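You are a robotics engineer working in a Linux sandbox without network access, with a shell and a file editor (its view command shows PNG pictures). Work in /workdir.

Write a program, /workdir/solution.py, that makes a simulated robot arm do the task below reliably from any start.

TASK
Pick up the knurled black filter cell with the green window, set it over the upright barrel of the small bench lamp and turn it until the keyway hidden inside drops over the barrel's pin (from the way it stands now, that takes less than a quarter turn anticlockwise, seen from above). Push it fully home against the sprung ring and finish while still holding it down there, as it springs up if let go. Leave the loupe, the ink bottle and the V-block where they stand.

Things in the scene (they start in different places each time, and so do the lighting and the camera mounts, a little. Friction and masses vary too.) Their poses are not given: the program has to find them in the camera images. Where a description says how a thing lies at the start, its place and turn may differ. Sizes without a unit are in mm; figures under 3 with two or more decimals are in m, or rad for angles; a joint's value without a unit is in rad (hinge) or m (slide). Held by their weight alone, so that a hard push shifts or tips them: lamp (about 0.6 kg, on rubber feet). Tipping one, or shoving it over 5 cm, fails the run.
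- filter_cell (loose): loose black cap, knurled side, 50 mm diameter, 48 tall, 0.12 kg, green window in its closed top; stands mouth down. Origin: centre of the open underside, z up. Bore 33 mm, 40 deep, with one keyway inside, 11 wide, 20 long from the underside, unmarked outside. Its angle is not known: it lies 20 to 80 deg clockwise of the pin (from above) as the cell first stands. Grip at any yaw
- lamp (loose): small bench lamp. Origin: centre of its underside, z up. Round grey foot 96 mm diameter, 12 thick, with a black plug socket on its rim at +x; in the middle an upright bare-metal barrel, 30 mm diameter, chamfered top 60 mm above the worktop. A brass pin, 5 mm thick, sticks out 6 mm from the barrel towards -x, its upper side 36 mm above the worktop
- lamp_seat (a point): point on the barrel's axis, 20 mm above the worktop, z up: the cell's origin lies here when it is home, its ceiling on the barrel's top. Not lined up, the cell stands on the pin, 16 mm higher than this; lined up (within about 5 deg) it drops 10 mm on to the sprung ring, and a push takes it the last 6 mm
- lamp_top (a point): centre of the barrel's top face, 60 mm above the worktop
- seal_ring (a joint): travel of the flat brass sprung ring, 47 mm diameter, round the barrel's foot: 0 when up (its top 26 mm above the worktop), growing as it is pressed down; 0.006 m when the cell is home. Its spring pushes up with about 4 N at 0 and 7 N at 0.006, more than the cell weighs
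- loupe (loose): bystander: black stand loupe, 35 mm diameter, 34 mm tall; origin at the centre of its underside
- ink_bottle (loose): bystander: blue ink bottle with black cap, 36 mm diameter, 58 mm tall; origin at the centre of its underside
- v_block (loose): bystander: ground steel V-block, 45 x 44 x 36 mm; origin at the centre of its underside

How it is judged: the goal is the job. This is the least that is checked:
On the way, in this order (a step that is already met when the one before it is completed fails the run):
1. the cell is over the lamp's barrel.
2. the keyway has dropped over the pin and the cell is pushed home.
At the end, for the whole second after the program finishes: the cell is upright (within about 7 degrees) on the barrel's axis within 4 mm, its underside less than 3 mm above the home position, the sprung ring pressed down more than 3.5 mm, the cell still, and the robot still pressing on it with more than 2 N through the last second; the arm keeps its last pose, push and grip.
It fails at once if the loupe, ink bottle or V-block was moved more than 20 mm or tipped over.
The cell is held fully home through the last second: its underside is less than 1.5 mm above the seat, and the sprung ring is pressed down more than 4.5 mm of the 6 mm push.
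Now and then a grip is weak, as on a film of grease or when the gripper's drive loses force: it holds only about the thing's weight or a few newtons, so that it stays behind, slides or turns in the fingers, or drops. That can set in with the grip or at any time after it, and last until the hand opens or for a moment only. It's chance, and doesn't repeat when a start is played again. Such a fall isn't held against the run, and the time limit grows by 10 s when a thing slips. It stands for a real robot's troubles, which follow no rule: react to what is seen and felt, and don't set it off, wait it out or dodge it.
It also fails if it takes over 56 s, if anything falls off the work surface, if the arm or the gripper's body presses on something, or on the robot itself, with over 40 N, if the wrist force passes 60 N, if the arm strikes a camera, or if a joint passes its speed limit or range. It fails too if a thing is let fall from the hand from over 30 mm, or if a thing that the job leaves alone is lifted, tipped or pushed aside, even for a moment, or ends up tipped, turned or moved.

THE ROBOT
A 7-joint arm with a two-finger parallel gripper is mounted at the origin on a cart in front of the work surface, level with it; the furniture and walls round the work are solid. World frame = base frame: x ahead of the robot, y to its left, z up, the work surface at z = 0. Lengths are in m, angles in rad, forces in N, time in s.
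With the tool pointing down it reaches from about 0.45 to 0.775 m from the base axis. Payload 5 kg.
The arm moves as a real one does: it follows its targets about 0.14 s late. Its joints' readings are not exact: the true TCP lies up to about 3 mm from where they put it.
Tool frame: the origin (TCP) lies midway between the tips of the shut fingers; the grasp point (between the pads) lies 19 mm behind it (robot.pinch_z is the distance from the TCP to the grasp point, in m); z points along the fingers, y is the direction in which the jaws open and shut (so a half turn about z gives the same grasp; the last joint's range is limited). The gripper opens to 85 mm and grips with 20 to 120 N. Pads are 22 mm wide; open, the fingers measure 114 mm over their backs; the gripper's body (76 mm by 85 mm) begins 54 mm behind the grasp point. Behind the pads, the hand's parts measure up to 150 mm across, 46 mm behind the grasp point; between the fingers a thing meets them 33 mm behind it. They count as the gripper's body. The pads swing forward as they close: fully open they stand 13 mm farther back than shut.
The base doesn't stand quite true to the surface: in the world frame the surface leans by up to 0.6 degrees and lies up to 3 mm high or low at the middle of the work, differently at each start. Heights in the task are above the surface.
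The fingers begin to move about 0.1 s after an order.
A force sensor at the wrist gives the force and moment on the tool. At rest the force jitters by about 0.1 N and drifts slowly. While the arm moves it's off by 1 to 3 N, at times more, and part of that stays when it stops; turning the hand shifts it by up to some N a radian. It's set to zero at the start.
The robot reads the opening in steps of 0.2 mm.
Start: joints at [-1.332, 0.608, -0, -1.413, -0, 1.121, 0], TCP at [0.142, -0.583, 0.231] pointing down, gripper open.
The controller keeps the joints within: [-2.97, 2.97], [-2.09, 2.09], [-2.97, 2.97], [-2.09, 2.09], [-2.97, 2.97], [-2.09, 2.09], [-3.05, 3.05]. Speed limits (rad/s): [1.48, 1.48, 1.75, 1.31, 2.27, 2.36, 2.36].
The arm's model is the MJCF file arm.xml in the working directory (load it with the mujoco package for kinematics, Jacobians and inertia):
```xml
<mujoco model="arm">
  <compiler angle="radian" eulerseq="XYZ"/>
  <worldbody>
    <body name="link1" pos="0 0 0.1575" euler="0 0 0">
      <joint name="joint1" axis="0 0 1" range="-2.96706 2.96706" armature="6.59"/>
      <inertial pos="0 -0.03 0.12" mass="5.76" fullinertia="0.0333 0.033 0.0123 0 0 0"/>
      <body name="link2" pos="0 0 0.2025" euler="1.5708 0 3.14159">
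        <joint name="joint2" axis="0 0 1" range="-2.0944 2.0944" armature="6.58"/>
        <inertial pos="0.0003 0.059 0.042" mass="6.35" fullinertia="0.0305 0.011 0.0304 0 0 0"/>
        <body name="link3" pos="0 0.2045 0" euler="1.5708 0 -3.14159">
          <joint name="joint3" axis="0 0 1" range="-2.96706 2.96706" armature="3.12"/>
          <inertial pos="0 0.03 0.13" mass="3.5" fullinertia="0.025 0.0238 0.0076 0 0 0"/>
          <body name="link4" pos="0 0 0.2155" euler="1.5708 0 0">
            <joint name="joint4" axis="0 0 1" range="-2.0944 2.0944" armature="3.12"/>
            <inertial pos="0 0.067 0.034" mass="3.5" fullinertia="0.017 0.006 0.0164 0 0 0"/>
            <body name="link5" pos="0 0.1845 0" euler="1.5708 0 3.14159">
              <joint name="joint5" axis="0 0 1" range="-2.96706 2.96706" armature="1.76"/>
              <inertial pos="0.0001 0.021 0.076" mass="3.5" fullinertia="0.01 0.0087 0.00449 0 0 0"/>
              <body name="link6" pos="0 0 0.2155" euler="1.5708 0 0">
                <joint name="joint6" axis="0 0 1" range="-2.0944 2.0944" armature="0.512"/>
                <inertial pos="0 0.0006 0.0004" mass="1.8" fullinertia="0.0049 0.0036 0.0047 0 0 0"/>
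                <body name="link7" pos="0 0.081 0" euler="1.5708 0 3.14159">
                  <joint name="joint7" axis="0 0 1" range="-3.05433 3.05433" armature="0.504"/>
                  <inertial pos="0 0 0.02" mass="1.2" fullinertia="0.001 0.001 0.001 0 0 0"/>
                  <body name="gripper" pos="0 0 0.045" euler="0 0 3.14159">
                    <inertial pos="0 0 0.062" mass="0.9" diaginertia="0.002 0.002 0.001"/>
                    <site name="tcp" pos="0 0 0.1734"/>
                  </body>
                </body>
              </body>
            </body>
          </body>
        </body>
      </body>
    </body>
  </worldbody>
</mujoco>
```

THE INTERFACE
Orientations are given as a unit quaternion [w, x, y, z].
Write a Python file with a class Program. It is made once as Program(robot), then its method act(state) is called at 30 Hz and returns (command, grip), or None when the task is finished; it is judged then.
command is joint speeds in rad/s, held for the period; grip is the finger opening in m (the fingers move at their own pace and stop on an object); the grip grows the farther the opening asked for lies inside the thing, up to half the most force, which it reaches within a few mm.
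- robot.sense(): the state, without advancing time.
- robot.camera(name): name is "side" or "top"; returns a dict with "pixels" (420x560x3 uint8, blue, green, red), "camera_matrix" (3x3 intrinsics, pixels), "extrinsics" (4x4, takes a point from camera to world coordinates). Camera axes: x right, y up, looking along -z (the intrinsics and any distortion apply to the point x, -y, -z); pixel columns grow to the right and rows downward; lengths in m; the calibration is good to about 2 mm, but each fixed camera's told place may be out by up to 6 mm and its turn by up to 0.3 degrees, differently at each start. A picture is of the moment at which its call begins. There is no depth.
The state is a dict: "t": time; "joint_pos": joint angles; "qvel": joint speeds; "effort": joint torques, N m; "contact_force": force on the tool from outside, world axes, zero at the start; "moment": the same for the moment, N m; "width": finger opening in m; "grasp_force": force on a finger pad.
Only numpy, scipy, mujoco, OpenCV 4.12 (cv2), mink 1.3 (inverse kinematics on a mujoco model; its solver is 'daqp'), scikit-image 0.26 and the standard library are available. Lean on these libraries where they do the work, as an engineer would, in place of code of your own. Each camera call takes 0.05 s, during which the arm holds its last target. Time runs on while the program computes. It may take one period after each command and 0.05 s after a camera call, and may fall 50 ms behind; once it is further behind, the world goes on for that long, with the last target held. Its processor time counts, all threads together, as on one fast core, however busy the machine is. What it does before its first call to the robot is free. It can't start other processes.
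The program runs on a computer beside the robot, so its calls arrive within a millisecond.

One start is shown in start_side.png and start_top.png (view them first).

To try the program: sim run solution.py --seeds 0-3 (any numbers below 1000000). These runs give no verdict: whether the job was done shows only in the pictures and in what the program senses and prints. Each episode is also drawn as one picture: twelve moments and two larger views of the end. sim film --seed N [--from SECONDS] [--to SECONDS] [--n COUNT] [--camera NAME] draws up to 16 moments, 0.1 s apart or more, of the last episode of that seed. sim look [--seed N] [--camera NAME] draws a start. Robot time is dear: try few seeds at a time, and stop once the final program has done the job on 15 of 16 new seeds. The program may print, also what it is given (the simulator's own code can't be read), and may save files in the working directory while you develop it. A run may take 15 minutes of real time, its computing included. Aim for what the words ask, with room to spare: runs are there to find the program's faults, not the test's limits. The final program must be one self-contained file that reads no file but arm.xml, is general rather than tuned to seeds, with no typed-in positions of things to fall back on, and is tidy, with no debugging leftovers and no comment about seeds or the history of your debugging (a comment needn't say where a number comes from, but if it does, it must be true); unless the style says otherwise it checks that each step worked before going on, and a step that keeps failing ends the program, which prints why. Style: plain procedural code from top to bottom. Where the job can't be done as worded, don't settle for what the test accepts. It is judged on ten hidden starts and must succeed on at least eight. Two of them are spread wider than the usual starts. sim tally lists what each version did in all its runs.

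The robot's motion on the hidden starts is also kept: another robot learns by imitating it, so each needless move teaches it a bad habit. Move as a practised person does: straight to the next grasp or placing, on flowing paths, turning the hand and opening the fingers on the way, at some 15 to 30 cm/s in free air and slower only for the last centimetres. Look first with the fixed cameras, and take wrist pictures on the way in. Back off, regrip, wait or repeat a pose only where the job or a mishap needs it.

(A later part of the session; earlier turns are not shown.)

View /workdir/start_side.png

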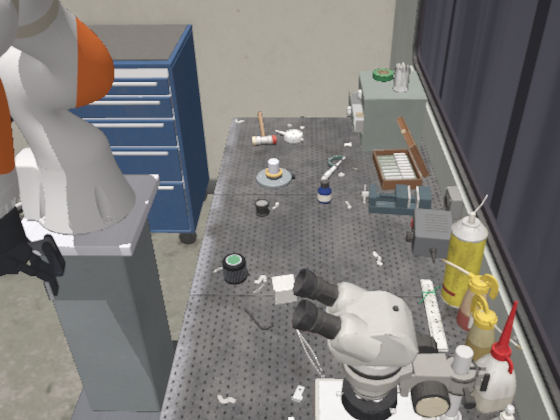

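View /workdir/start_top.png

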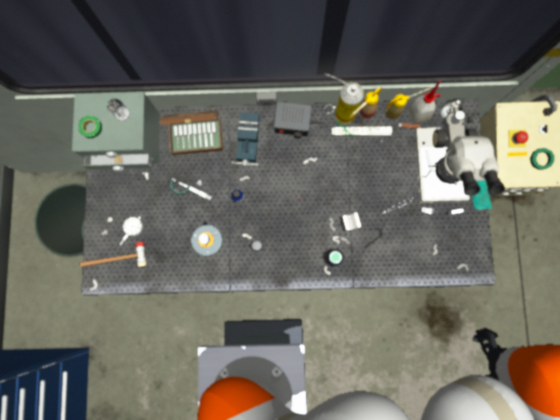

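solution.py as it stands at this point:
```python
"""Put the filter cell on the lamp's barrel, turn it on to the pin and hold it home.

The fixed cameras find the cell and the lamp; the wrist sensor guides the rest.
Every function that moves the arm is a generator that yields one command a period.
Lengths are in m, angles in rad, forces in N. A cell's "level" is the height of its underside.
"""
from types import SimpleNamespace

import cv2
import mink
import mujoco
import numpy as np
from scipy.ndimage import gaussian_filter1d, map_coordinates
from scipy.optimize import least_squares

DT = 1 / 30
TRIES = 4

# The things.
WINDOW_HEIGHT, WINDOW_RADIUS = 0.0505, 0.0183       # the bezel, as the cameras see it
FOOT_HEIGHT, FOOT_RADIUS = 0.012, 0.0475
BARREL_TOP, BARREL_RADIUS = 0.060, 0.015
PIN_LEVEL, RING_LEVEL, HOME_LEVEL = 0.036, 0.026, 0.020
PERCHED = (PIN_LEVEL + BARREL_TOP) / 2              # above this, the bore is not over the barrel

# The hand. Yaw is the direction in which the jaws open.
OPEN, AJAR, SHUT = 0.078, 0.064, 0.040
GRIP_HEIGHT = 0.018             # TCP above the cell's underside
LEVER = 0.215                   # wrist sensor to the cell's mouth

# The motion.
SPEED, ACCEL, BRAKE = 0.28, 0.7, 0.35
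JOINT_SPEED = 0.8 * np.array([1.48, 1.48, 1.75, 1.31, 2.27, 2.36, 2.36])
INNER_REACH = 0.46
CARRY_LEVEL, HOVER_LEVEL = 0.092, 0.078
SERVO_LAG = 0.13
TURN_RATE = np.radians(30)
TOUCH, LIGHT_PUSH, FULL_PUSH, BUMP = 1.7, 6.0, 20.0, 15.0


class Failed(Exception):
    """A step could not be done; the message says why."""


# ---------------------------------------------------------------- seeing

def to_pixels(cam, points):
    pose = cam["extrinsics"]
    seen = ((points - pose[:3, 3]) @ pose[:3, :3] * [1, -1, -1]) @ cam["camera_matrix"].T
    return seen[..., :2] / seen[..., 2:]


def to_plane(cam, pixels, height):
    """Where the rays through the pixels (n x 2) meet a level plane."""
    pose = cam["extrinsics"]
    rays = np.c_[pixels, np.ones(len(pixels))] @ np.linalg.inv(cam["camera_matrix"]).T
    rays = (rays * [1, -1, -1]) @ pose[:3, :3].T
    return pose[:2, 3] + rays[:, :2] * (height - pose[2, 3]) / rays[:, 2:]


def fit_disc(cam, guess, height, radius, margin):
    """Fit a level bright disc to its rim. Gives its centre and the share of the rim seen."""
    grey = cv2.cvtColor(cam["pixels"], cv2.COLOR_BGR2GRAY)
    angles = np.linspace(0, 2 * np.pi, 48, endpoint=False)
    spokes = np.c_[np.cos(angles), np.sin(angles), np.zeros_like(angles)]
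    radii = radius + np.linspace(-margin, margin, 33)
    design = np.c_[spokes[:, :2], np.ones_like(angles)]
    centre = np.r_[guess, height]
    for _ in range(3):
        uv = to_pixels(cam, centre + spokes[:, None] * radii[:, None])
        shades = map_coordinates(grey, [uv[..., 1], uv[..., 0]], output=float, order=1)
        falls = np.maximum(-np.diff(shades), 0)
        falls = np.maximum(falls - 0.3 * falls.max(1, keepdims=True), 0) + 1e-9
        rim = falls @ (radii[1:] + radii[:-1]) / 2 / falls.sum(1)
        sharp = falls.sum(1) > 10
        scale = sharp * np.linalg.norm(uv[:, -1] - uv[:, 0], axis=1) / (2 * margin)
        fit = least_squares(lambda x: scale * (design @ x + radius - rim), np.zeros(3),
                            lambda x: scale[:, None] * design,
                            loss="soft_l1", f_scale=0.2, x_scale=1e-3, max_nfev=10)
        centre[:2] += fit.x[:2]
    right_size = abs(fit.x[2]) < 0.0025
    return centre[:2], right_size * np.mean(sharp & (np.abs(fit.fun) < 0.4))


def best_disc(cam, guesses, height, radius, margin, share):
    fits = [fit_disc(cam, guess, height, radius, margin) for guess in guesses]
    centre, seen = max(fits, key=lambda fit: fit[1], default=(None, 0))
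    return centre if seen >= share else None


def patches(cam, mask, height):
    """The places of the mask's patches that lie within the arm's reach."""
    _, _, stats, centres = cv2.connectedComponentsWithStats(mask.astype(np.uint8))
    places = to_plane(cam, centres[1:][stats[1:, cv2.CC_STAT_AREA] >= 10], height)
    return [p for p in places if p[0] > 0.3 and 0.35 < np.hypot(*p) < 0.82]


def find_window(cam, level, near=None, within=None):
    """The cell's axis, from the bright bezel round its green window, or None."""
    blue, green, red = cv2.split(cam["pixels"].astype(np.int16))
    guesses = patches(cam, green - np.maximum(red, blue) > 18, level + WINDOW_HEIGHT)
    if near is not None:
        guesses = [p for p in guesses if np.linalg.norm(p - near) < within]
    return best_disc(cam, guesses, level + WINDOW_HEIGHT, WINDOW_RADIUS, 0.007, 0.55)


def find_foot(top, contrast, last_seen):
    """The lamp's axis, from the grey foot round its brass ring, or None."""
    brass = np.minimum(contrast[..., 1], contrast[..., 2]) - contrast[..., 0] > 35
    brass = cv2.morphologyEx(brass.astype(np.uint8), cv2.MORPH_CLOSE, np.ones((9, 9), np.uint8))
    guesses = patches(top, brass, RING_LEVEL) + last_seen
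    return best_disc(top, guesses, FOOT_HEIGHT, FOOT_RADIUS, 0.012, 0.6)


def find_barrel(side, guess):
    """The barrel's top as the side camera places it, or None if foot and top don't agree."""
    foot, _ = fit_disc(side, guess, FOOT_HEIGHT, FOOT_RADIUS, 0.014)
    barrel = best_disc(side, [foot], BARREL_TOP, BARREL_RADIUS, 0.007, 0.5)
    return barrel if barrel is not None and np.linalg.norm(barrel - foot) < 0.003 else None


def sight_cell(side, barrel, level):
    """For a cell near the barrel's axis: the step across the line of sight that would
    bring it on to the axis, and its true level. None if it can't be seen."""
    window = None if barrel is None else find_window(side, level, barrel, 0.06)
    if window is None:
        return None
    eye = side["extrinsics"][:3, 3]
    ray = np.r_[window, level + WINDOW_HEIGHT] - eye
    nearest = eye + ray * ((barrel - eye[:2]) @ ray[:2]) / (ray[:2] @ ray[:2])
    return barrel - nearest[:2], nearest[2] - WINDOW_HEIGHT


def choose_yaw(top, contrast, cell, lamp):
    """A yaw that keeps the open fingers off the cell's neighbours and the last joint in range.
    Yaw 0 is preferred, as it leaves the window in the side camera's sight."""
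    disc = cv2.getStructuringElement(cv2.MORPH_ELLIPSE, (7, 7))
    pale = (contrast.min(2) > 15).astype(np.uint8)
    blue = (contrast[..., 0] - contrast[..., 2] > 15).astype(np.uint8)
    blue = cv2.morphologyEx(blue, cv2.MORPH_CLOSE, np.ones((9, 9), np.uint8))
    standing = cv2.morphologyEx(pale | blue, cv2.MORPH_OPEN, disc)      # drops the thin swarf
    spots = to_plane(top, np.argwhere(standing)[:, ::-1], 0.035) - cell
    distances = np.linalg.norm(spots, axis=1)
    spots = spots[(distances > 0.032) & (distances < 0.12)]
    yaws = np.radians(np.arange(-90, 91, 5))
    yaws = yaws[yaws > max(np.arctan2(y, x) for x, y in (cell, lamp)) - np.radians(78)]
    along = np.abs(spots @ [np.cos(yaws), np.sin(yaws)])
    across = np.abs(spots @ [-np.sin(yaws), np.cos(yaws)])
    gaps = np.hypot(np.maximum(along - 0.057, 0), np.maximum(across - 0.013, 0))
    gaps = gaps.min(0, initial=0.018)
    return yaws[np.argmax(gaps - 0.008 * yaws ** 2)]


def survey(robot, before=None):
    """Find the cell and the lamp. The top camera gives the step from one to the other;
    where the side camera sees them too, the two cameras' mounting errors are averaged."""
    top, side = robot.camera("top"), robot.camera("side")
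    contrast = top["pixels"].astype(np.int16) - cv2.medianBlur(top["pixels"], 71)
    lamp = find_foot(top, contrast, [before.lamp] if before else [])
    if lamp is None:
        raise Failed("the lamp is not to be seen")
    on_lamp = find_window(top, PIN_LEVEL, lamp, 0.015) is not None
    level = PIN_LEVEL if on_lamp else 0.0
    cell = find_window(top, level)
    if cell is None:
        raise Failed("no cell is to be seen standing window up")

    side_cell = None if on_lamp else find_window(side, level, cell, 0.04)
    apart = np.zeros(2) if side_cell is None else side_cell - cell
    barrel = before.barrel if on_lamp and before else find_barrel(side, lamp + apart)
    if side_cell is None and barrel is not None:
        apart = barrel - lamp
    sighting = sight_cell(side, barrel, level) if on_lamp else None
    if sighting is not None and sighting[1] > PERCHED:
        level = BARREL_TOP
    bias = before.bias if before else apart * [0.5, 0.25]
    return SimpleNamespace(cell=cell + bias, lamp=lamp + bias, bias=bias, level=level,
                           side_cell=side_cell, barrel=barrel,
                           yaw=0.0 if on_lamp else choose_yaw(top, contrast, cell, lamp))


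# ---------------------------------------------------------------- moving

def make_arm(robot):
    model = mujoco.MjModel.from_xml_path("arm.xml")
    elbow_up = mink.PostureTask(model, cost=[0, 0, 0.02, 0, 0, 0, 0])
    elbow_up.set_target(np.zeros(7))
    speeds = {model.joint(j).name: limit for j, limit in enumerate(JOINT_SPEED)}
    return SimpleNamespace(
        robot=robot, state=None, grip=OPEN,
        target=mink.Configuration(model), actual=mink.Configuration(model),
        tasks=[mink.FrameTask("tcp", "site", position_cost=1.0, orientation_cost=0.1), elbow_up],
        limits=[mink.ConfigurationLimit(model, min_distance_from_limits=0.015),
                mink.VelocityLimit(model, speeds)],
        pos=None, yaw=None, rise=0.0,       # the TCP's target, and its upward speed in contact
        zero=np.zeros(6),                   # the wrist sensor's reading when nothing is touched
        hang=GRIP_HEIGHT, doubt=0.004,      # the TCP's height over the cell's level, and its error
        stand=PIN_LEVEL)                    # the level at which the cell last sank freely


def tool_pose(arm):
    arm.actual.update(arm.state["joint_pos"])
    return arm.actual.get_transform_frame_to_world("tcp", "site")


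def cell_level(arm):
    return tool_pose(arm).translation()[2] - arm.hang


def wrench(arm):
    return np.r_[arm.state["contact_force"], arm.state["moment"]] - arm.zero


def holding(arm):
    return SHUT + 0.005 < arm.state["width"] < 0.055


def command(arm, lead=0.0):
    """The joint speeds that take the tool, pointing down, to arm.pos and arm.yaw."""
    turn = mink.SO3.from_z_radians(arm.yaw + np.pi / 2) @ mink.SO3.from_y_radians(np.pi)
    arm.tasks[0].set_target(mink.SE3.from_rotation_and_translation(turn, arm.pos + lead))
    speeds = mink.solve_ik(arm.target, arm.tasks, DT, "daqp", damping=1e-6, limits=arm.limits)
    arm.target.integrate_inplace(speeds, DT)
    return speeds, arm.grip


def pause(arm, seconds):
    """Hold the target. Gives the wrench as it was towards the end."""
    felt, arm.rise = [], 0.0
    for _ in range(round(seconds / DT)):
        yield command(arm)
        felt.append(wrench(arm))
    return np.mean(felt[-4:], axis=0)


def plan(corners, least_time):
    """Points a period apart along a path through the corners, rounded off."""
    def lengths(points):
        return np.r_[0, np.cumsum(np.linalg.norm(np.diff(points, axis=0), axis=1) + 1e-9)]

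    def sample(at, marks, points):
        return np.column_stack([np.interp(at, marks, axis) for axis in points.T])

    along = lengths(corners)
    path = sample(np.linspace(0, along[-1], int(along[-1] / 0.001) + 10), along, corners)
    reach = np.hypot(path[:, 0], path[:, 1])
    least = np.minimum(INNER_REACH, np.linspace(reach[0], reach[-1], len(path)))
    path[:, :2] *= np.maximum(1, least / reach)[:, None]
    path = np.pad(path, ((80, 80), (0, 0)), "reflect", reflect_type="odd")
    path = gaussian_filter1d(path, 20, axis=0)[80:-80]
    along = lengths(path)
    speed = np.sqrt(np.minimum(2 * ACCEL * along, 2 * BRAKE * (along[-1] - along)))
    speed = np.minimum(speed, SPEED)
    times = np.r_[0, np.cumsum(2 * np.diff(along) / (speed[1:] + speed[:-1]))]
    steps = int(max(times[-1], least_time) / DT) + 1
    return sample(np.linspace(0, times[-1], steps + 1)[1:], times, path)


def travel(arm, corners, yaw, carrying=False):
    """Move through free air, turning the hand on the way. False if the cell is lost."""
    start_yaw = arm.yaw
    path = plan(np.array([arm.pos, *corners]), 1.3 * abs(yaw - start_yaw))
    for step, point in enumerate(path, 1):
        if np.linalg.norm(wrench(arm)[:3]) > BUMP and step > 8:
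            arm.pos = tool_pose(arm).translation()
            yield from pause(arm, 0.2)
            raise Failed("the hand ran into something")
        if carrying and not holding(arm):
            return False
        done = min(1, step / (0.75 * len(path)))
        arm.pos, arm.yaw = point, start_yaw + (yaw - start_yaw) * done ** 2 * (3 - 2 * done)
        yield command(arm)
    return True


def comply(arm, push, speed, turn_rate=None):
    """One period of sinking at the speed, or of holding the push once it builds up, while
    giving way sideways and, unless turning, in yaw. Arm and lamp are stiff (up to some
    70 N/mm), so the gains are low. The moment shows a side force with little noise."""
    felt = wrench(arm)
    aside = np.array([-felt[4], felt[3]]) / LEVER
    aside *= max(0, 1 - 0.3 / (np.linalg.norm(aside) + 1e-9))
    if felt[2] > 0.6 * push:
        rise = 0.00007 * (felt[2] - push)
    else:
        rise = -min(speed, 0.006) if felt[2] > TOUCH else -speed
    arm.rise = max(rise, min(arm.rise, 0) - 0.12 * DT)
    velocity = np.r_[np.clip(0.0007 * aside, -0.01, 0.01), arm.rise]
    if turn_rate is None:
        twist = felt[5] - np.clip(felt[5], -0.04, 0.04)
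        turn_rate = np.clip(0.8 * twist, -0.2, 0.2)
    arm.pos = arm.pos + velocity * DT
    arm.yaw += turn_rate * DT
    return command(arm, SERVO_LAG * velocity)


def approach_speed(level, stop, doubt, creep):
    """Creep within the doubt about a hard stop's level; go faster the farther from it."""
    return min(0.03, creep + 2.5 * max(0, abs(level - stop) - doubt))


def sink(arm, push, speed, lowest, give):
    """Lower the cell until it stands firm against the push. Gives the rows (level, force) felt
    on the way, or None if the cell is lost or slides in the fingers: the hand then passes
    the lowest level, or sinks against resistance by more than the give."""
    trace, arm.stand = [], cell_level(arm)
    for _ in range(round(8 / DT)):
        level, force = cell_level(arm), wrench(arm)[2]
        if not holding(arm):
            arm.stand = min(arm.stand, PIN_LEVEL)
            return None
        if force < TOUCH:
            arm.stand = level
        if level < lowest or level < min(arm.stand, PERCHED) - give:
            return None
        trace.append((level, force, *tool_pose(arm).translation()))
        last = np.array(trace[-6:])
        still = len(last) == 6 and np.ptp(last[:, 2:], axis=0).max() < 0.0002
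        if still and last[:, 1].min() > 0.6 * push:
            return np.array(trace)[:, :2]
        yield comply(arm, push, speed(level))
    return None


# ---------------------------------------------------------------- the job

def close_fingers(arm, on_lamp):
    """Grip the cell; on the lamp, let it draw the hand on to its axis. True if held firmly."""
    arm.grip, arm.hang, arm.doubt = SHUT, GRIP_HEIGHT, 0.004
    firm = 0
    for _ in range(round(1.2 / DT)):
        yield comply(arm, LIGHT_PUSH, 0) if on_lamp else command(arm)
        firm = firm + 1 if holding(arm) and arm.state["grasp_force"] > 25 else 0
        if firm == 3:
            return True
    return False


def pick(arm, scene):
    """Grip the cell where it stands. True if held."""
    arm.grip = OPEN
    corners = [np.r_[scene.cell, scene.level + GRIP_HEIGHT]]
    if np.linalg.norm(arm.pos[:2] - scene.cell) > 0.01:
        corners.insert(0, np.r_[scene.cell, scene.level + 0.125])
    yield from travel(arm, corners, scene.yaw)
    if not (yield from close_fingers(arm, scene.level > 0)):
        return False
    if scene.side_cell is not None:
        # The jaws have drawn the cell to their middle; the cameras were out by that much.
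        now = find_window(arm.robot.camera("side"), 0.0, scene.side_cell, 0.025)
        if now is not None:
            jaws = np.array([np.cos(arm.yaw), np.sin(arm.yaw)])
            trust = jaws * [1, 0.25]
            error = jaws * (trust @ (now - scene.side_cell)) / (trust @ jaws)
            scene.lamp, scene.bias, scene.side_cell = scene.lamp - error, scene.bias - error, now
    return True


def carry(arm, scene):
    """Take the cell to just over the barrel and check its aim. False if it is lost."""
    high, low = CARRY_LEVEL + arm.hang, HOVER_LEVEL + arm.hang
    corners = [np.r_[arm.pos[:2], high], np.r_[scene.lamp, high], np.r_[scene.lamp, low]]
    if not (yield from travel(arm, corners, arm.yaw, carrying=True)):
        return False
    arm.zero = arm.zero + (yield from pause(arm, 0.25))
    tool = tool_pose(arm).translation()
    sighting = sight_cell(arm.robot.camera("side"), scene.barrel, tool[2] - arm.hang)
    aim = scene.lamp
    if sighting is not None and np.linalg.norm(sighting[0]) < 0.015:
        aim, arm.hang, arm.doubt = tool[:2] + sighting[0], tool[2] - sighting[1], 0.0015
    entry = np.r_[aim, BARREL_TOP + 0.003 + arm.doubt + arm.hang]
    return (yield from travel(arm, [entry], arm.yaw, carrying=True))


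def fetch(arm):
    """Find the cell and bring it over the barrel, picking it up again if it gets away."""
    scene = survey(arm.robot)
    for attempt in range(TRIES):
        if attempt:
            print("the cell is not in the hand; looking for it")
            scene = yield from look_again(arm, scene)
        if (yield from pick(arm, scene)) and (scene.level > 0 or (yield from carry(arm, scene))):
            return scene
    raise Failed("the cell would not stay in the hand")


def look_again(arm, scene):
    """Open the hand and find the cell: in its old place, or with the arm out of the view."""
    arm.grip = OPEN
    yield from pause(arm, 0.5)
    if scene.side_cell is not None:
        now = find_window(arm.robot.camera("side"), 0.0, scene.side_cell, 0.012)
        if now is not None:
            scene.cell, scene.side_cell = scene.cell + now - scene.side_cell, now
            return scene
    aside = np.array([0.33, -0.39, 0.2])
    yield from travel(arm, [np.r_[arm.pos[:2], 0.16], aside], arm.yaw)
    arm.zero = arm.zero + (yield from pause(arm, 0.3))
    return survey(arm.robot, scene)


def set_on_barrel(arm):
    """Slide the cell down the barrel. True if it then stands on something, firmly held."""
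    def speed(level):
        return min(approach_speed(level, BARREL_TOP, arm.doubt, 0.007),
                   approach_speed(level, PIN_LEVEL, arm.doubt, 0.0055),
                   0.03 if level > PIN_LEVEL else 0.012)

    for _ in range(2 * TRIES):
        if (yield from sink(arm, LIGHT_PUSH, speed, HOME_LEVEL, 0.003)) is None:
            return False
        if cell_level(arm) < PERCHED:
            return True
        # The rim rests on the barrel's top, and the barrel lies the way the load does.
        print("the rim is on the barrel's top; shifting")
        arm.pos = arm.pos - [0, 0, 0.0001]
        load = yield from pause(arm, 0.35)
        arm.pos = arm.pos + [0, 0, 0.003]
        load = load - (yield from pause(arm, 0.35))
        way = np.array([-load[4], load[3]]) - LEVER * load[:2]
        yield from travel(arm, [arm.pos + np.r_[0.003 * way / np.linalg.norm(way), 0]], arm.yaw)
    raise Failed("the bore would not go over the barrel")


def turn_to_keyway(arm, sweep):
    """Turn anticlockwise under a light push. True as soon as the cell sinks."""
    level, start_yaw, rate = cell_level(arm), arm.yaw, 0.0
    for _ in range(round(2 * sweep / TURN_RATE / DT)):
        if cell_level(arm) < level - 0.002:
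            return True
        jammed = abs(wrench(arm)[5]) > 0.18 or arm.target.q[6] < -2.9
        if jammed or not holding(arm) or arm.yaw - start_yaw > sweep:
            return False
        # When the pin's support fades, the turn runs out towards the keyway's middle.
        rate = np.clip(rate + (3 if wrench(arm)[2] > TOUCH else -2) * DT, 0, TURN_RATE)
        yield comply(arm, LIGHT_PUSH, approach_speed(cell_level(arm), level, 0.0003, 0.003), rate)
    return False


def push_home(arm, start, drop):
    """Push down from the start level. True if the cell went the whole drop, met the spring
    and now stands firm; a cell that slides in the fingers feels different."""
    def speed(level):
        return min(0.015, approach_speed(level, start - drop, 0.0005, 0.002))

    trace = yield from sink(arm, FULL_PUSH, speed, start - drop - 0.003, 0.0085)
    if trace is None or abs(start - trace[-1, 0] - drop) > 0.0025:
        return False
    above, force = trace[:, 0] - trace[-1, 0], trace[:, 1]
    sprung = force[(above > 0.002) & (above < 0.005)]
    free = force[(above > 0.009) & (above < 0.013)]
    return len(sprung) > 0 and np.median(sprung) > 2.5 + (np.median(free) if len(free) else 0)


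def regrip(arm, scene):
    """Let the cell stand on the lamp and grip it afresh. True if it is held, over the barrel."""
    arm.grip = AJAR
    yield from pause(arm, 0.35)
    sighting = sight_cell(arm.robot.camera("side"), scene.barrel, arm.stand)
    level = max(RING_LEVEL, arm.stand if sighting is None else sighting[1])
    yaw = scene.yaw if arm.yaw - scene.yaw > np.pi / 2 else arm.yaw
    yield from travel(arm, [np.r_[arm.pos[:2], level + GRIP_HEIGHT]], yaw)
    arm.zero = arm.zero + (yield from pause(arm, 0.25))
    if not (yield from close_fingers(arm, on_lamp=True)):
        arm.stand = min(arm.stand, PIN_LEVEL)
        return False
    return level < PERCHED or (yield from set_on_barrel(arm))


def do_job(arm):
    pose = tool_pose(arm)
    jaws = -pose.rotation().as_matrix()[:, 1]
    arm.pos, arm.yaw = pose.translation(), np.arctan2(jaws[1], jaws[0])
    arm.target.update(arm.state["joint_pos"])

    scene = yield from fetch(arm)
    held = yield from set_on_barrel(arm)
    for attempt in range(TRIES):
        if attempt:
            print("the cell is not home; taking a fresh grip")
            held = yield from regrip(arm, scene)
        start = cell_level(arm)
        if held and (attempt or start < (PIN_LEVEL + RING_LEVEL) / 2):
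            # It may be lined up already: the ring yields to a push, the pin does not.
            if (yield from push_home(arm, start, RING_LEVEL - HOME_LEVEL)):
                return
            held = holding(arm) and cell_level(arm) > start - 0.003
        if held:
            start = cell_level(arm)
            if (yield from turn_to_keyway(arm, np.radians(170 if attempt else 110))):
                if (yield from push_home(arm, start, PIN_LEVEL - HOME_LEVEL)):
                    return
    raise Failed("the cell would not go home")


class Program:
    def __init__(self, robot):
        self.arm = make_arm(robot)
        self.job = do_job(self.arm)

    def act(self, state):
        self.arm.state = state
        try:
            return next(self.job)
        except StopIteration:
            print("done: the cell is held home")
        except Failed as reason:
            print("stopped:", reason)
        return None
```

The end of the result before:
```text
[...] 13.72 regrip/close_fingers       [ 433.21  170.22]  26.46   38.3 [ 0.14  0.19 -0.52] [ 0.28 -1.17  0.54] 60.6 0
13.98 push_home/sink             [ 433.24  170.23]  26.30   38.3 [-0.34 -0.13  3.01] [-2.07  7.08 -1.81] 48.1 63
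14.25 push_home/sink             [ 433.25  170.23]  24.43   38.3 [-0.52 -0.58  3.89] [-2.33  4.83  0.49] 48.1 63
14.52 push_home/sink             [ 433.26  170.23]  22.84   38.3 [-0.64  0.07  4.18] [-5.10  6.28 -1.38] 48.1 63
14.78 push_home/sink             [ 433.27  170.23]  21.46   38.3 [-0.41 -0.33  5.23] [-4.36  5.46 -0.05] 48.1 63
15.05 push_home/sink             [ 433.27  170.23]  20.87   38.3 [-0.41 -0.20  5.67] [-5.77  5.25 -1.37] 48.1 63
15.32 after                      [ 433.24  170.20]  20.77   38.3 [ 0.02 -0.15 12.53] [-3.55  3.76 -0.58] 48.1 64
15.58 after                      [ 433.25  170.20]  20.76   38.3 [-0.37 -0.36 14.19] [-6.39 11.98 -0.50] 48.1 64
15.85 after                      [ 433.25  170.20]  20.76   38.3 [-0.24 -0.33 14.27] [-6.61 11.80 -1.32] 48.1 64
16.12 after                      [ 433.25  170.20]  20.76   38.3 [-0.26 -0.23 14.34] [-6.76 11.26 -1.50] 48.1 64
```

```bash
cd /workdir; python - <<'E'
s=open('solution.py').read()
def sub(a,b):
    global s
    assert a in s,a
    s=s.replace(a,b)
sub("orientation_cost=0.1)","orientation_cost=0.04)")
sub("min_distance_from_limits=0.015","min_distance_from_limits=0.01")
sub("elbow_up","upright_elbow")
sub('''        tasks=[mink.FrameTask("tcp", "site", position_cost=1.0, orientation_cost=0.04), upright_elbow],''','''        tasks=[tool, upright_elbow],''')
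sub('''    upright_elbow = mink.P''','''    tool = mink.FrameTask("tcp", "site", position_cost=1.0, orientation_cost=0.04)
    upright_elbow = mink.P''')
sub('''    aside = np.array([0.33, -0.39, 0.2])
    yield from travel(arm, [np.r_[arm.pos[:2], 0.16], aside], arm.yaw)''','''    yield from travel(arm, [np.r_[arm.pos[:2], 0.16], OUT_OF_VIEW], 0.0)''')
sub("SERVO_LAG = 0.13","OUT_OF_VIEW = np.array([0.33, -0.39, 0.2])          # the arm hides little of the bench from here\nSERVO_LAG = 0.13")
sub("    level = max(RING_LEVEL, arm.stand if sighting is None else sighting[1])","    level = np.clip(arm.stand if sighting is None else sighting[1], RING_LEVEL, BARREL_TOP)")
sub('''        yield comply(arm, LIGHT_PUSH, approach_speed(cell_level(arm), level, 0.0003, 0.003), rate)''','''        speed = approach_speed(cell_level(arm), level, 0.0003, 0.003)
        yield comply(arm, LIGHT_PUSH, speed, rate)''')
open('solution.py','w').write(s)
E
cat > dev/reach.py <<'E'
import sys,numpy as np,pickle
sys.path.insert(0,'.')
import solution as S
for goal,yaw in (((.40,0),0),((.36,.15),0),((.77,0),0),((.5,.42),-.6),((.45,-.4),1.5)):
    a=S.make_arm(None);q=np.array([-1.332,0.608,0,-1.413,0,1.121,0]);a.state=dict(joint_pos=q,contact_force=np.zeros(3),moment=np.zeros(3));a.target.update(q)
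    a.pos=S.tool_pose(a).translation();a.yaw=.239;mx=0
    for v,g in S.travel(a,[np.r_[goal,.125],np.r_[goal,.04]],yaw): mx=np.maximum(mx,abs(v)/S.JOINT_SPEED*.8)
    T=a.target.get_transform_frame_to_world('tcp','site');print(goal,np.round((T.translation()-a.pos)*1e3,2),'tilt %.1f'%np.degrees(np.arccos(min(1,-T.rotation().as_matrix()[2,2]))),a.target.q.round(3),mx.max().round(2))
log,_=pickle.load(open('data/run_581752.pkl','rb'))
P=np.array([l['tcp'] for l in log]);T=np.array([l['t'] for l in log]);v=np.linalg.norm(np.gradient(P,T,axis=0),axis=1)
print(' '.join('%.1f:%.0f'%(t,x*1e3) for t,x in list(zip(T,v))[:260:5]))
E
python dev/reach.py; cat solution.py; awk 'length>100' solution.py
```

```text
(0.4, 0) [ 0.23  0.   -0.01] tilt 2.5 [-0.     0.621 -0.    -2.084 -0.     0.48   1.571] 0.55
(0.36, 0.15) [ 0.38  0.16 -0.02] tilt 4.4 [ 0.395  0.622 -0.    -2.084 -0.     0.512  1.966] 0.6
(0.77, 0) [-0. -0. -0.] tilt 0.0 [ 0.     1.256  0.    -0.7    0.     1.185  1.571] 0.8
(0.5, 0.42) [-0. -0. -0.] tilt 0.0 [ 0.699  0.972  0.    -1.298 -0.     0.872  2.869] 0.65
(0.45, -0.4) [-0.  0. -0.] tilt 0.0 [-0.727  0.882  0.    -1.492 -0.     0.768 -0.656] 0.31
0.0:0 0.3:36 0.4:141 0.6:248 0.8:277 0.9:280 1.1:277 1.3:277 1.4:279 1.6:280 1.8:280 1.9:280 2.1:280 2.3:280 2.4:280 2.6:280 2.8:280 2.9:280 3.1:278 3.3:246 3.4:210 3.6:162 3.8:104 3.9:46 4.1:7 4.3:5 4.5:7 4.7:94 4.8:205 5.0:240 5.2:263 5.3:275 5.5:276 5.7:276 5.8:276 6.0:256 6.2:204 6.3:147 6.5:88 6.7:33 6.8:4 7.0:8 7.2:45 7.4:21 7.5:14 7.7:6 7.9:7 8.0:7 8.2:10 8.4:16 8.5:23 8.7:33
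"""Put the filter cell on the lamp's barrel, turn it on to the pin and hold it home.

The fixed cameras find the cell and the lamp; the wrist sensor guides the rest.
Every function that moves the arm is a generator that yields one command a period.
Lengths are in m, angles in rad, forces in N. A cell's "level" is the height of its underside.
"""
from types import SimpleNamespace

import cv2
import mink
import mujoco
import numpy as np
from scipy.ndimage import gaussian_filter1d, map_coordinates
from scipy.optimize import least_squares

DT = 1 / 30
TRIES = 4

# The things.
WINDOW_HEIGHT, WINDOW_RADIUS = 0.0505, 0.0183       # the bezel, as the cameras see it
FOOT_HEIGHT, FOOT_RADIUS = 0.012, 0.0475
BARREL_TOP, BARREL_RADIUS = 0.060, 0.015
PIN_LEVEL, RING_LEVEL, HOME_LEVEL = 0.036, 0.026, 0.020
PERCHED = (PIN_LEVEL + BARREL_TOP) / 2              # above this, the bore is not over the barrel

# The hand. Yaw is the direction in which the jaws open.
OPEN, AJAR, SHUT = 0.078, 0.064, 0.040
GRIP_HEIGHT = 0.018             # TCP above the cell's underside
LEVER = 0.215                   # wrist sensor to the cell's mouth

# The motion.
SPEED, ACCEL, BRAKE = 0.28, 0.7, 0.35
JOINT_SPEED = 0.8 * np.array([1.48, 1.48, 1.75, 1.31, 2.27, 2.36, 2.36])
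INNER_REACH = 0.46
CARRY_LEVEL, HOVER_LEVEL = 0.092, 0.078
OUT_OF_VIEW = np.array([0.33, -0.39, 0.2])          # the arm hides little of the bench from here
SERVO_LAG = 0.13
TURN_RATE = np.radians(30)
TOUCH, LIGHT_PUSH, FULL_PUSH, BUMP = 1.7, 6.0, 20.0, 15.0


class Failed(Exception):
    """A step could not be done; the message says why."""


# ---------------------------------------------------------------- seeing

def to_pixels(cam, points):
    pose = cam["extrinsics"]
    seen = ((points - pose[:3, 3]) @ pose[:3, :3] * [1, -1, -1]) @ cam["camera_matrix"].T
    return seen[..., :2] / seen[..., 2:]


def to_plane(cam, pixels, height):
    """Where the rays through the pixels (n x 2) meet a level plane."""
    pose = cam["extrinsics"]
    rays = np.c_[pixels, np.ones(len(pixels))] @ np.linalg.inv(cam["camera_matrix"]).T
    rays = (rays * [1, -1, -1]) @ pose[:3, :3].T
    return pose[:2, 3] + rays[:, :2] * (height - pose[2, 3]) / rays[:, 2:]


def fit_disc(cam, guess, height, radius, margin):
    """Fit a level bright disc to its rim. Gives its centre and the share of the rim seen."""
    grey = cv2.cvtColor(cam["pixels"], cv2.COLOR_BGR2GRAY)
    angles = np.linspace(0, 2 * np.pi, 48, endpoint=False)
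    spokes = np.c_[np.cos(angles), np.sin(angles), np.zeros_like(angles)]
    radii = radius + np.linspace(-margin, margin, 33)
    design = np.c_[spokes[:, :2], np.ones_like(angles)]
    centre = np.r_[guess, height]
    for _ in range(3):
        uv = to_pixels(cam, centre + spokes[:, None] * radii[:, None])
        shades = map_coordinates(grey, [uv[..., 1], uv[..., 0]], output=float, order=1)
        falls = np.maximum(-np.diff(shades), 0)
        falls = np.maximum(falls - 0.3 * falls.max(1, keepdims=True), 0) + 1e-9
        rim = falls @ (radii[1:] + radii[:-1]) / 2 / falls.sum(1)
        sharp = falls.sum(1) > 10
        scale = sharp * np.linalg.norm(uv[:, -1] - uv[:, 0], axis=1) / (2 * margin)
        fit = least_squares(lambda x: scale * (design @ x + radius - rim), np.zeros(3),
                            lambda x: scale[:, None] * design,
                            loss="soft_l1", f_scale=0.2, x_scale=1e-3, max_nfev=10)
        centre[:2] += fit.x[:2]
    right_size = abs(fit.x[2]) < 0.0025
    return centre[:2], right_size * np.mean(sharp & (np.abs(fit.fun) < 0.4))


def best_disc(cam, guesses, height, radius, margin, share):
    fits = [fit_disc(cam, guess, height, radius, margin) for guess in guesses]
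    centre, seen = max(fits, key=lambda fit: fit[1], default=(None, 0))
    return centre if seen >= share else None


def patches(cam, mask, height):
    """The places of the mask's patches that lie within the arm's reach."""
    _, _, stats, centres = cv2.connectedComponentsWithStats(mask.astype(np.uint8))
    places = to_plane(cam, centres[1:][stats[1:, cv2.CC_STAT_AREA] >= 10], height)
    return [p for p in places if p[0] > 0.3 and 0.35 < np.hypot(*p) < 0.82]


def find_window(cam, level, near=None, within=None):
    """The cell's axis, from the bright bezel round its green window, or None."""
    blue, green, red = cv2.split(cam["pixels"].astype(np.int16))
    guesses = patches(cam, green - np.maximum(red, blue) > 18, level + WINDOW_HEIGHT)
    if near is not None:
        guesses = [p for p in guesses if np.linalg.norm(p - near) < within]
    return best_disc(cam, guesses, level + WINDOW_HEIGHT, WINDOW_RADIUS, 0.007, 0.55)


def find_foot(top, contrast, last_seen):
    """The lamp's axis, from the grey foot round its brass ring, or None."""
    brass = np.minimum(contrast[..., 1], contrast[..., 2]) - contrast[..., 0] > 35
    brass = cv2.morphologyEx(brass.astype(np.uint8), cv2.MORPH_CLOSE, np.ones((9, 9), np.uint8))
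    guesses = patches(top, brass, RING_LEVEL) + last_seen
    return best_disc(top, guesses, FOOT_HEIGHT, FOOT_RADIUS, 0.012, 0.6)


def find_barrel(side, guess):
    """The barrel's top as the side camera places it, or None if foot and top don't agree."""
    foot, _ = fit_disc(side, guess, FOOT_HEIGHT, FOOT_RADIUS, 0.014)
    barrel = best_disc(side, [foot], BARREL_TOP, BARREL_RADIUS, 0.007, 0.5)
    return barrel if barrel is not None and np.linalg.norm(barrel - foot) < 0.003 else None


def sight_cell(side, barrel, level):
    """For a cell near the barrel's axis: the step across the line of sight that would
    bring it on to the axis, and its true level. None if it can't be seen."""
    window = None if barrel is None else find_window(side, level, barrel, 0.06)
    if window is None:
        return None
    eye = side["extrinsics"][:3, 3]
    ray = np.r_[window, level + WINDOW_HEIGHT] - eye
    nearest = eye + ray * ((barrel - eye[:2]) @ ray[:2]) / (ray[:2] @ ray[:2])
    return barrel - nearest[:2], nearest[2] - WINDOW_HEIGHT


def choose_yaw(top, contrast, cell, lamp):
    """A yaw that keeps the open fingers off the cell's neighbours and the last joint in range.
    Yaw 0 is preferred, as it leaves the window in the side camera's sight."""
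    disc = cv2.getStructuringElement(cv2.MORPH_ELLIPSE, (7, 7))
    pale = (contrast.min(2) > 15).astype(np.uint8)
    blue = (contrast[..., 0] - contrast[..., 2] > 15).astype(np.uint8)
    blue = cv2.morphologyEx(blue, cv2.MORPH_CLOSE, np.ones((9, 9), np.uint8))
    standing = cv2.morphologyEx(pale | blue, cv2.MORPH_OPEN, disc)      # drops the thin swarf
    spots = to_plane(top, np.argwhere(standing)[:, ::-1], 0.035) - cell
    distances = np.linalg.norm(spots, axis=1)
    spots = spots[(distances > 0.032) & (distances < 0.12)]
    yaws = np.radians(np.arange(-90, 91, 5))
    yaws = yaws[yaws > max(np.arctan2(y, x) for x, y in (cell, lamp)) - np.radians(78)]
    along = np.abs(spots @ [np.cos(yaws), np.sin(yaws)])
    across = np.abs(spots @ [-np.sin(yaws), np.cos(yaws)])
    gaps = np.hypot(np.maximum(along - 0.057, 0), np.maximum(across - 0.013, 0))
    gaps = gaps.min(0, initial=0.018)
    return yaws[np.argmax(gaps - 0.008 * yaws ** 2)]


def survey(robot, before=None):
    """Find the cell and the lamp. The top camera gives the step from one to the other;
    where the side camera sees them too, the two cameras' mounting errors are averaged."""
    top, side = robot.camera("top"), robot.camera("side")
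    contrast = top["pixels"].astype(np.int16) - cv2.medianBlur(top["pixels"], 71)
    lamp = find_foot(top, contrast, [before.lamp] if before else [])
    if lamp is None:
        raise Failed("the lamp is not to be seen")
    on_lamp = find_window(top, PIN_LEVEL, lamp, 0.015) is not None
    level = PIN_LEVEL if on_lamp else 0.0
    cell = find_window(top, level)
    if cell is None:
        raise Failed("no cell is to be seen standing window up")

    side_cell = None if on_lamp else find_window(side, level, cell, 0.04)
    apart = np.zeros(2) if side_cell is None else side_cell - cell
    barrel = before.barrel if on_lamp and before else find_barrel(side, lamp + apart)
    if side_cell is None and barrel is not None:
        apart = barrel - lamp
    sighting = sight_cell(side, barrel, level) if on_lamp else None
    if sighting is not None and sighting[1] > PERCHED:
        level = BARREL_TOP
    bias = before.bias if before else apart * [0.5, 0.25]
    return SimpleNamespace(cell=cell + bias, lamp=lamp + bias, bias=bias, level=level,
                           side_cell=side_cell, barrel=barrel,
                           yaw=0.0 if on_lamp else choose_yaw(top, contrast, cell, lamp))


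# ---------------------------------------------------------------- moving

def make_arm(robot):
    model = mujoco.MjModel.from_xml_path("arm.xml")
    tool = mink.FrameTask("tcp", "site", position_cost=1.0, orientation_cost=0.04)
    upright_elbow = mink.PostureTask(model, cost=[0, 0, 0.02, 0, 0, 0, 0])
    upright_elbow.set_target(np.zeros(7))
    speeds = {model.joint(j).name: limit for j, limit in enumerate(JOINT_SPEED)}
    return SimpleNamespace(
        robot=robot, state=None, grip=OPEN,
        target=mink.Configuration(model), actual=mink.Configuration(model),
        tasks=[tool, upright_elbow],
        limits=[mink.ConfigurationLimit(model, min_distance_from_limits=0.01),
                mink.VelocityLimit(model, speeds)],
        pos=None, yaw=None, rise=0.0,       # the TCP's target, and its upward speed in contact
        zero=np.zeros(6),                   # the wrist sensor's reading when nothing is touched
        hang=GRIP_HEIGHT, doubt=0.004,      # the TCP's height over the cell's level, and its error
        stand=PIN_LEVEL)                    # the level at which the cell last sank freely


def tool_pose(arm):
    arm.actual.update(arm.state["joint_pos"])
    return arm.actual.get_transform_frame_to_world("tcp", "site")


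def cell_level(arm):
    return tool_pose(arm).translation()[2] - arm.hang


def wrench(arm):
    return np.r_[arm.state["contact_force"], arm.state["moment"]] - arm.zero


def holding(arm):
    return SHUT + 0.005 < arm.state["width"] < 0.055


def command(arm, lead=0.0):
    """The joint speeds that take the tool, pointing down, to arm.pos and arm.yaw."""
    turn = mink.SO3.from_z_radians(arm.yaw + np.pi / 2) @ mink.SO3.from_y_radians(np.pi)
    arm.tasks[0].set_target(mink.SE3.from_rotation_and_translation(turn, arm.pos + lead))
    speeds = mink.solve_ik(arm.target, arm.tasks, DT, "daqp", damping=1e-6, limits=arm.limits)
    arm.target.integrate_inplace(speeds, DT)
    return speeds, arm.grip


def pause(arm, seconds):
    """Hold the target. Gives the wrench as it was towards the end."""
    felt, arm.rise = [], 0.0
    for _ in range(round(seconds / DT)):
        yield command(arm)
        felt.append(wrench(arm))
    return np.mean(felt[-4:], axis=0)


def plan(corners, least_time):
    """Points a period apart along a path through the corners, rounded off."""
    def lengths(points):
        return np.r_[0, np.cumsum(np.linalg.norm(np.diff(points, axis=0), axis=1) + 1e-9)]

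    def sample(at, marks, points):
        return np.column_stack([np.interp(at, marks, axis) for axis in points.T])

    along = lengths(corners)
    path = sample(np.linspace(0, along[-1], int(along[-1] / 0.001) + 10), along, corners)
    reach = np.hypot(path[:, 0], path[:, 1])
    least = np.minimum(INNER_REACH, np.linspace(reach[0], reach[-1], len(path)))
    path[:, :2] *= np.maximum(1, least / reach)[:, None]
    path = np.pad(path, ((80, 80), (0, 0)), "reflect", reflect_type="odd")
    path = gaussian_filter1d(path, 20, axis=0)[80:-80]
    along = lengths(path)
    speed = np.sqrt(np.minimum(2 * ACCEL * along, 2 * BRAKE * (along[-1] - along)))
    speed = np.minimum(speed, SPEED)
    times = np.r_[0, np.cumsum(2 * np.diff(along) / (speed[1:] + speed[:-1]))]
    steps = int(max(times[-1], least_time) / DT) + 1
    return sample(np.linspace(0, times[-1], steps + 1)[1:], times, path)


def travel(arm, corners, yaw, carrying=False):
    """Move through free air, turning the hand on the way. False if the cell is lost."""
    start_yaw = arm.yaw
    path = plan(np.array([arm.pos, *corners]), 1.3 * abs(yaw - start_yaw))
    for step, point in enumerate(path, 1):
        if np.linalg.norm(wrench(arm)[:3]) > BUMP and step > 8:
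            arm.pos = tool_pose(arm).translation()
            yield from pause(arm, 0.2)
            raise Failed("the hand ran into something")
        if carrying and not holding(arm):
            return False
        done = min(1, step / (0.75 * len(path)))
        arm.pos, arm.yaw = point, start_yaw + (yaw - start_yaw) * done ** 2 * (3 - 2 * done)
        yield command(arm)
    return True


def comply(arm, push, speed, turn_rate=None):
    """One period of sinking at the speed, or of holding the push once it builds up, while
    giving way sideways and, unless turning, in yaw. Arm and lamp are stiff (up to some
    70 N/mm), so the gains are low. The moment shows a side force with little noise."""
    felt = wrench(arm)
    aside = np.array([-felt[4], felt[3]]) / LEVER
    aside *= max(0, 1 - 0.3 / (np.linalg.norm(aside) + 1e-9))
    if felt[2] > 0.6 * push:
        rise = 0.00007 * (felt[2] - push)
    else:
        rise = -min(speed, 0.006) if felt[2] > TOUCH else -speed
    arm.rise = max(rise, min(arm.rise, 0) - 0.12 * DT)
    velocity = np.r_[np.clip(0.0007 * aside, -0.01, 0.01), arm.rise]
    if turn_rate is None:
        twist = felt[5] - np.clip(felt[5], -0.04, 0.04)
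        turn_rate = np.clip(0.8 * twist, -0.2, 0.2)
    arm.pos = arm.pos + velocity * DT
    arm.yaw += turn_rate * DT
    return command(arm, SERVO_LAG * velocity)


def approach_speed(level, stop, doubt, creep):
    """Creep within the doubt about a hard stop's level; go faster the farther from it."""
    return min(0.03, creep + 2.5 * max(0, abs(level - stop) - doubt))


def sink(arm, push, speed, lowest, give):
    """Lower the cell until it stands firm against the push. Gives the rows (level, force) felt
    on the way, or None if the cell is lost or slides in the fingers: the hand then passes
    the lowest level, or sinks against resistance by more than the give."""
    trace, arm.stand = [], cell_level(arm)
    for _ in range(round(8 / DT)):
        level, force = cell_level(arm), wrench(arm)[2]
        if not holding(arm):
            arm.stand = min(arm.stand, PIN_LEVEL)
            return None
        if force < TOUCH:
            arm.stand = level
        if level < lowest or level < min(arm.stand, PERCHED) - give:
            return None
        trace.append((level, force, *tool_pose(arm).translation()))
        last = np.array(trace[-6:])
        still = len(last) == 6 and np.ptp(last[:, 2:], axis=0).max() < 0.0002
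        if still and last[:, 1].min() > 0.6 * push:
            return np.array(trace)[:, :2]
        yield comply(arm, push, speed(level))
    return None


# ---------------------------------------------------------------- the job

def close_fingers(arm, on_lamp):
    """Grip the cell; on the lamp, let it draw the hand on to its axis. True if held firmly."""
    arm.grip, arm.hang, arm.doubt = SHUT, GRIP_HEIGHT, 0.004
    firm = 0
    for _ in range(round(1.2 / DT)):
        yield comply(arm, LIGHT_PUSH, 0) if on_lamp else command(arm)
        firm = firm + 1 if holding(arm) and arm.state["grasp_force"] > 25 else 0
        if firm == 3:
            return True
    return False


def pick(arm, scene):
    """Grip the cell where it stands. True if held."""
    arm.grip = OPEN
    corners = [np.r_[scene.cell, scene.level + GRIP_HEIGHT]]
    if np.linalg.norm(arm.pos[:2] - scene.cell) > 0.01:
        corners.insert(0, np.r_[scene.cell, scene.level + 0.125])
    yield from travel(arm, corners, scene.yaw)
    if not (yield from close_fingers(arm, scene.level > 0)):
        return False
    if scene.side_cell is not None:
        # The jaws have drawn the cell to their middle; the cameras were out by that much.
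        now = find_window(arm.robot.camera("side"), 0.0, scene.side_cell, 0.025)
        if now is not None:
            jaws = np.array([np.cos(arm.yaw), np.sin(arm.yaw)])
            trust = jaws * [1, 0.25]
            error = jaws * (trust @ (now - scene.side_cell)) / (trust @ jaws)
            scene.lamp, scene.bias, scene.side_cell = scene.lamp - error, scene.bias - error, now
    return True


def carry(arm, scene):
    """Take the cell to just over the barrel and check its aim. False if it is lost."""
    high, low = CARRY_LEVEL + arm.hang, HOVER_LEVEL + arm.hang
    corners = [np.r_[arm.pos[:2], high], np.r_[scene.lamp, high], np.r_[scene.lamp, low]]
    if not (yield from travel(arm, corners, arm.yaw, carrying=True)):
        return False
    arm.zero = arm.zero + (yield from pause(arm, 0.25))
    tool = tool_pose(arm).translation()
    sighting = sight_cell(arm.robot.camera("side"), scene.barrel, tool[2] - arm.hang)
    aim = scene.lamp
    if sighting is not None and np.linalg.norm(sighting[0]) < 0.015:
        aim, arm.hang, arm.doubt = tool[:2] + sighting[0], tool[2] - sighting[1], 0.0015
    entry = np.r_[aim, BARREL_TOP + 0.003 + arm.doubt + arm.hang]
    return (yield from travel(arm, [entry], arm.yaw, carrying=True))


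def fetch(arm):
    """Find the cell and bring it over the barrel, picking it up again if it gets away."""
    scene = survey(arm.robot)
    for attempt in range(TRIES):
        if attempt:
            print("the cell is not in the hand; looking for it")
            scene = yield from look_again(arm, scene)
        if (yield from pick(arm, scene)) and (scene.level > 0 or (yield from carry(arm, scene))):
            return scene
    raise Failed("the cell would not stay in the hand")


def look_again(arm, scene):
    """Open the hand and find the cell: in its old place, or with the arm out of the view."""
    arm.grip = OPEN
    yield from pause(arm, 0.5)
    if scene.side_cell is not None:
        now = find_window(arm.robot.camera("side"), 0.0, scene.side_cell, 0.012)
        if now is not None:
            scene.cell, scene.side_cell = scene.cell + now - scene.side_cell, now
            return scene
    yield from travel(arm, [np.r_[arm.pos[:2], 0.16], OUT_OF_VIEW], 0.0)
    arm.zero = arm.zero + (yield from pause(arm, 0.3))
    return survey(arm.robot, scene)


def set_on_barrel(arm):
    """Slide the cell down the barrel. True if it then stands on something, firmly held."""
    def speed(level):
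        return min(approach_speed(level, BARREL_TOP, arm.doubt, 0.007),
                   approach_speed(level, PIN_LEVEL, arm.doubt, 0.0055),
                   0.03 if level > PIN_LEVEL else 0.012)

    for _ in range(2 * TRIES):
        if (yield from sink(arm, LIGHT_PUSH, speed, HOME_LEVEL, 0.003)) is None:
            return False
        if cell_level(arm) < PERCHED:
            return True
        # The rim rests on the barrel's top, and the barrel lies the way the load does.
        print("the rim is on the barrel's top; shifting")
        arm.pos = arm.pos - [0, 0, 0.0001]
        load = yield from pause(arm, 0.35)
        arm.pos = arm.pos + [0, 0, 0.003]
        load = load - (yield from pause(arm, 0.35))
        way = np.array([-load[4], load[3]]) - LEVER * load[:2]
        yield from travel(arm, [arm.pos + np.r_[0.003 * way / np.linalg.norm(way), 0]], arm.yaw)
    raise Failed("the bore would not go over the barrel")


def turn_to_keyway(arm, sweep):
    """Turn anticlockwise under a light push. True as soon as the cell sinks."""
    level, start_yaw, rate = cell_level(arm), arm.yaw, 0.0
    for _ in range(round(2 * sweep / TURN_RATE / DT)):
        if cell_level(arm) < level - 0.002:
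            return True
        jammed = abs(wrench(arm)[5]) > 0.18 or arm.target.q[6] < -2.9
        if jammed or not holding(arm) or arm.yaw - start_yaw > sweep:
            return False
        # When the pin's support fades, the turn runs out towards the keyway's middle.
        rate = np.clip(rate + (3 if wrench(arm)[2] > TOUCH else -2) * DT, 0, TURN_RATE)
        speed = approach_speed(cell_level(arm), level, 0.0003, 0.003)
        yield comply(arm, LIGHT_PUSH, speed, rate)
    return False


def push_home(arm, start, drop):
    """Push down from the start level. True if the cell went the whole drop, met the spring
    and now stands firm; a cell that slides in the fingers feels different."""
    def speed(level):
        return min(0.015, approach_speed(level, start - drop, 0.0005, 0.002))

    trace = yield from sink(arm, FULL_PUSH, speed, start - drop - 0.003, 0.0085)
    if trace is None or abs(start - trace[-1, 0] - drop) > 0.0025:
        return False
    above, force = trace[:, 0] - trace[-1, 0], trace[:, 1]
    sprung = force[(above > 0.002) & (above < 0.005)]
    free = force[(above > 0.009) & (above < 0.013)]
    return len(sprung) > 0 and np.median(sprung) > 2.5 + (np.median(free) if len(free) else 0)


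def regrip(arm, scene):
    """Let the cell stand on the lamp and grip it afresh. True if it is held, over the barrel."""
    arm.grip = AJAR
    yield from pause(arm, 0.35)
    sighting = sight_cell(arm.robot.camera("side"), scene.barrel, arm.stand)
    level = np.clip(arm.stand if sighting is None else sighting[1], RING_LEVEL, BARREL_TOP)
    yaw = scene.yaw if arm.yaw - scene.yaw > np.pi / 2 else arm.yaw
    yield from travel(arm, [np.r_[arm.pos[:2], level + GRIP_HEIGHT]], yaw)
    arm.zero = arm.zero + (yield from pause(arm, 0.25))
    if not (yield from close_fingers(arm, on_lamp=True)):
        arm.stand = min(arm.stand, PIN_LEVEL)
        return False
    return level < PERCHED or (yield from set_on_barrel(arm))


def do_job(arm):
    pose = tool_pose(arm)
    jaws = -pose.rotation().as_matrix()[:, 1]
    arm.pos, arm.yaw = pose.translation(), np.arctan2(jaws[1], jaws[0])
    arm.target.update(arm.state["joint_pos"])

    scene = yield from fetch(arm)
    held = yield from set_on_barrel(arm)
    for attempt in range(TRIES):
        if attempt:
            print("the cell is not home; taking a fresh grip")
            held = yield from regrip(arm, scene)
        start = cell_level(arm)
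        if held and (attempt or start < (PIN_LEVEL + RING_LEVEL) / 2):
            # It may be lined up already: the ring yields to a push, the pin does not.
            if (yield from push_home(arm, start, RING_LEVEL - HOME_LEVEL)):
                return
            held = holding(arm) and cell_level(arm) > start - 0.003
        if held:
            start = cell_level(arm)
            if (yield from turn_to_keyway(arm, np.radians(170 if attempt else 110))):
                if (yield from push_home(arm, start, PIN_LEVEL - HOME_LEVEL)):
                    return
    raise Failed("the cell would not go home")


class Program:
    def __init__(self, robot):
        self.arm = make_arm(robot)
        self.job = do_job(self.arm)

    def act(self, state):
        self.arm.state = state
        try:
            return next(self.job)
        except StopIteration:
            print("done: the cell is held home")
        except Failed as reason:
            print("stopped:", reason)
        return None
```

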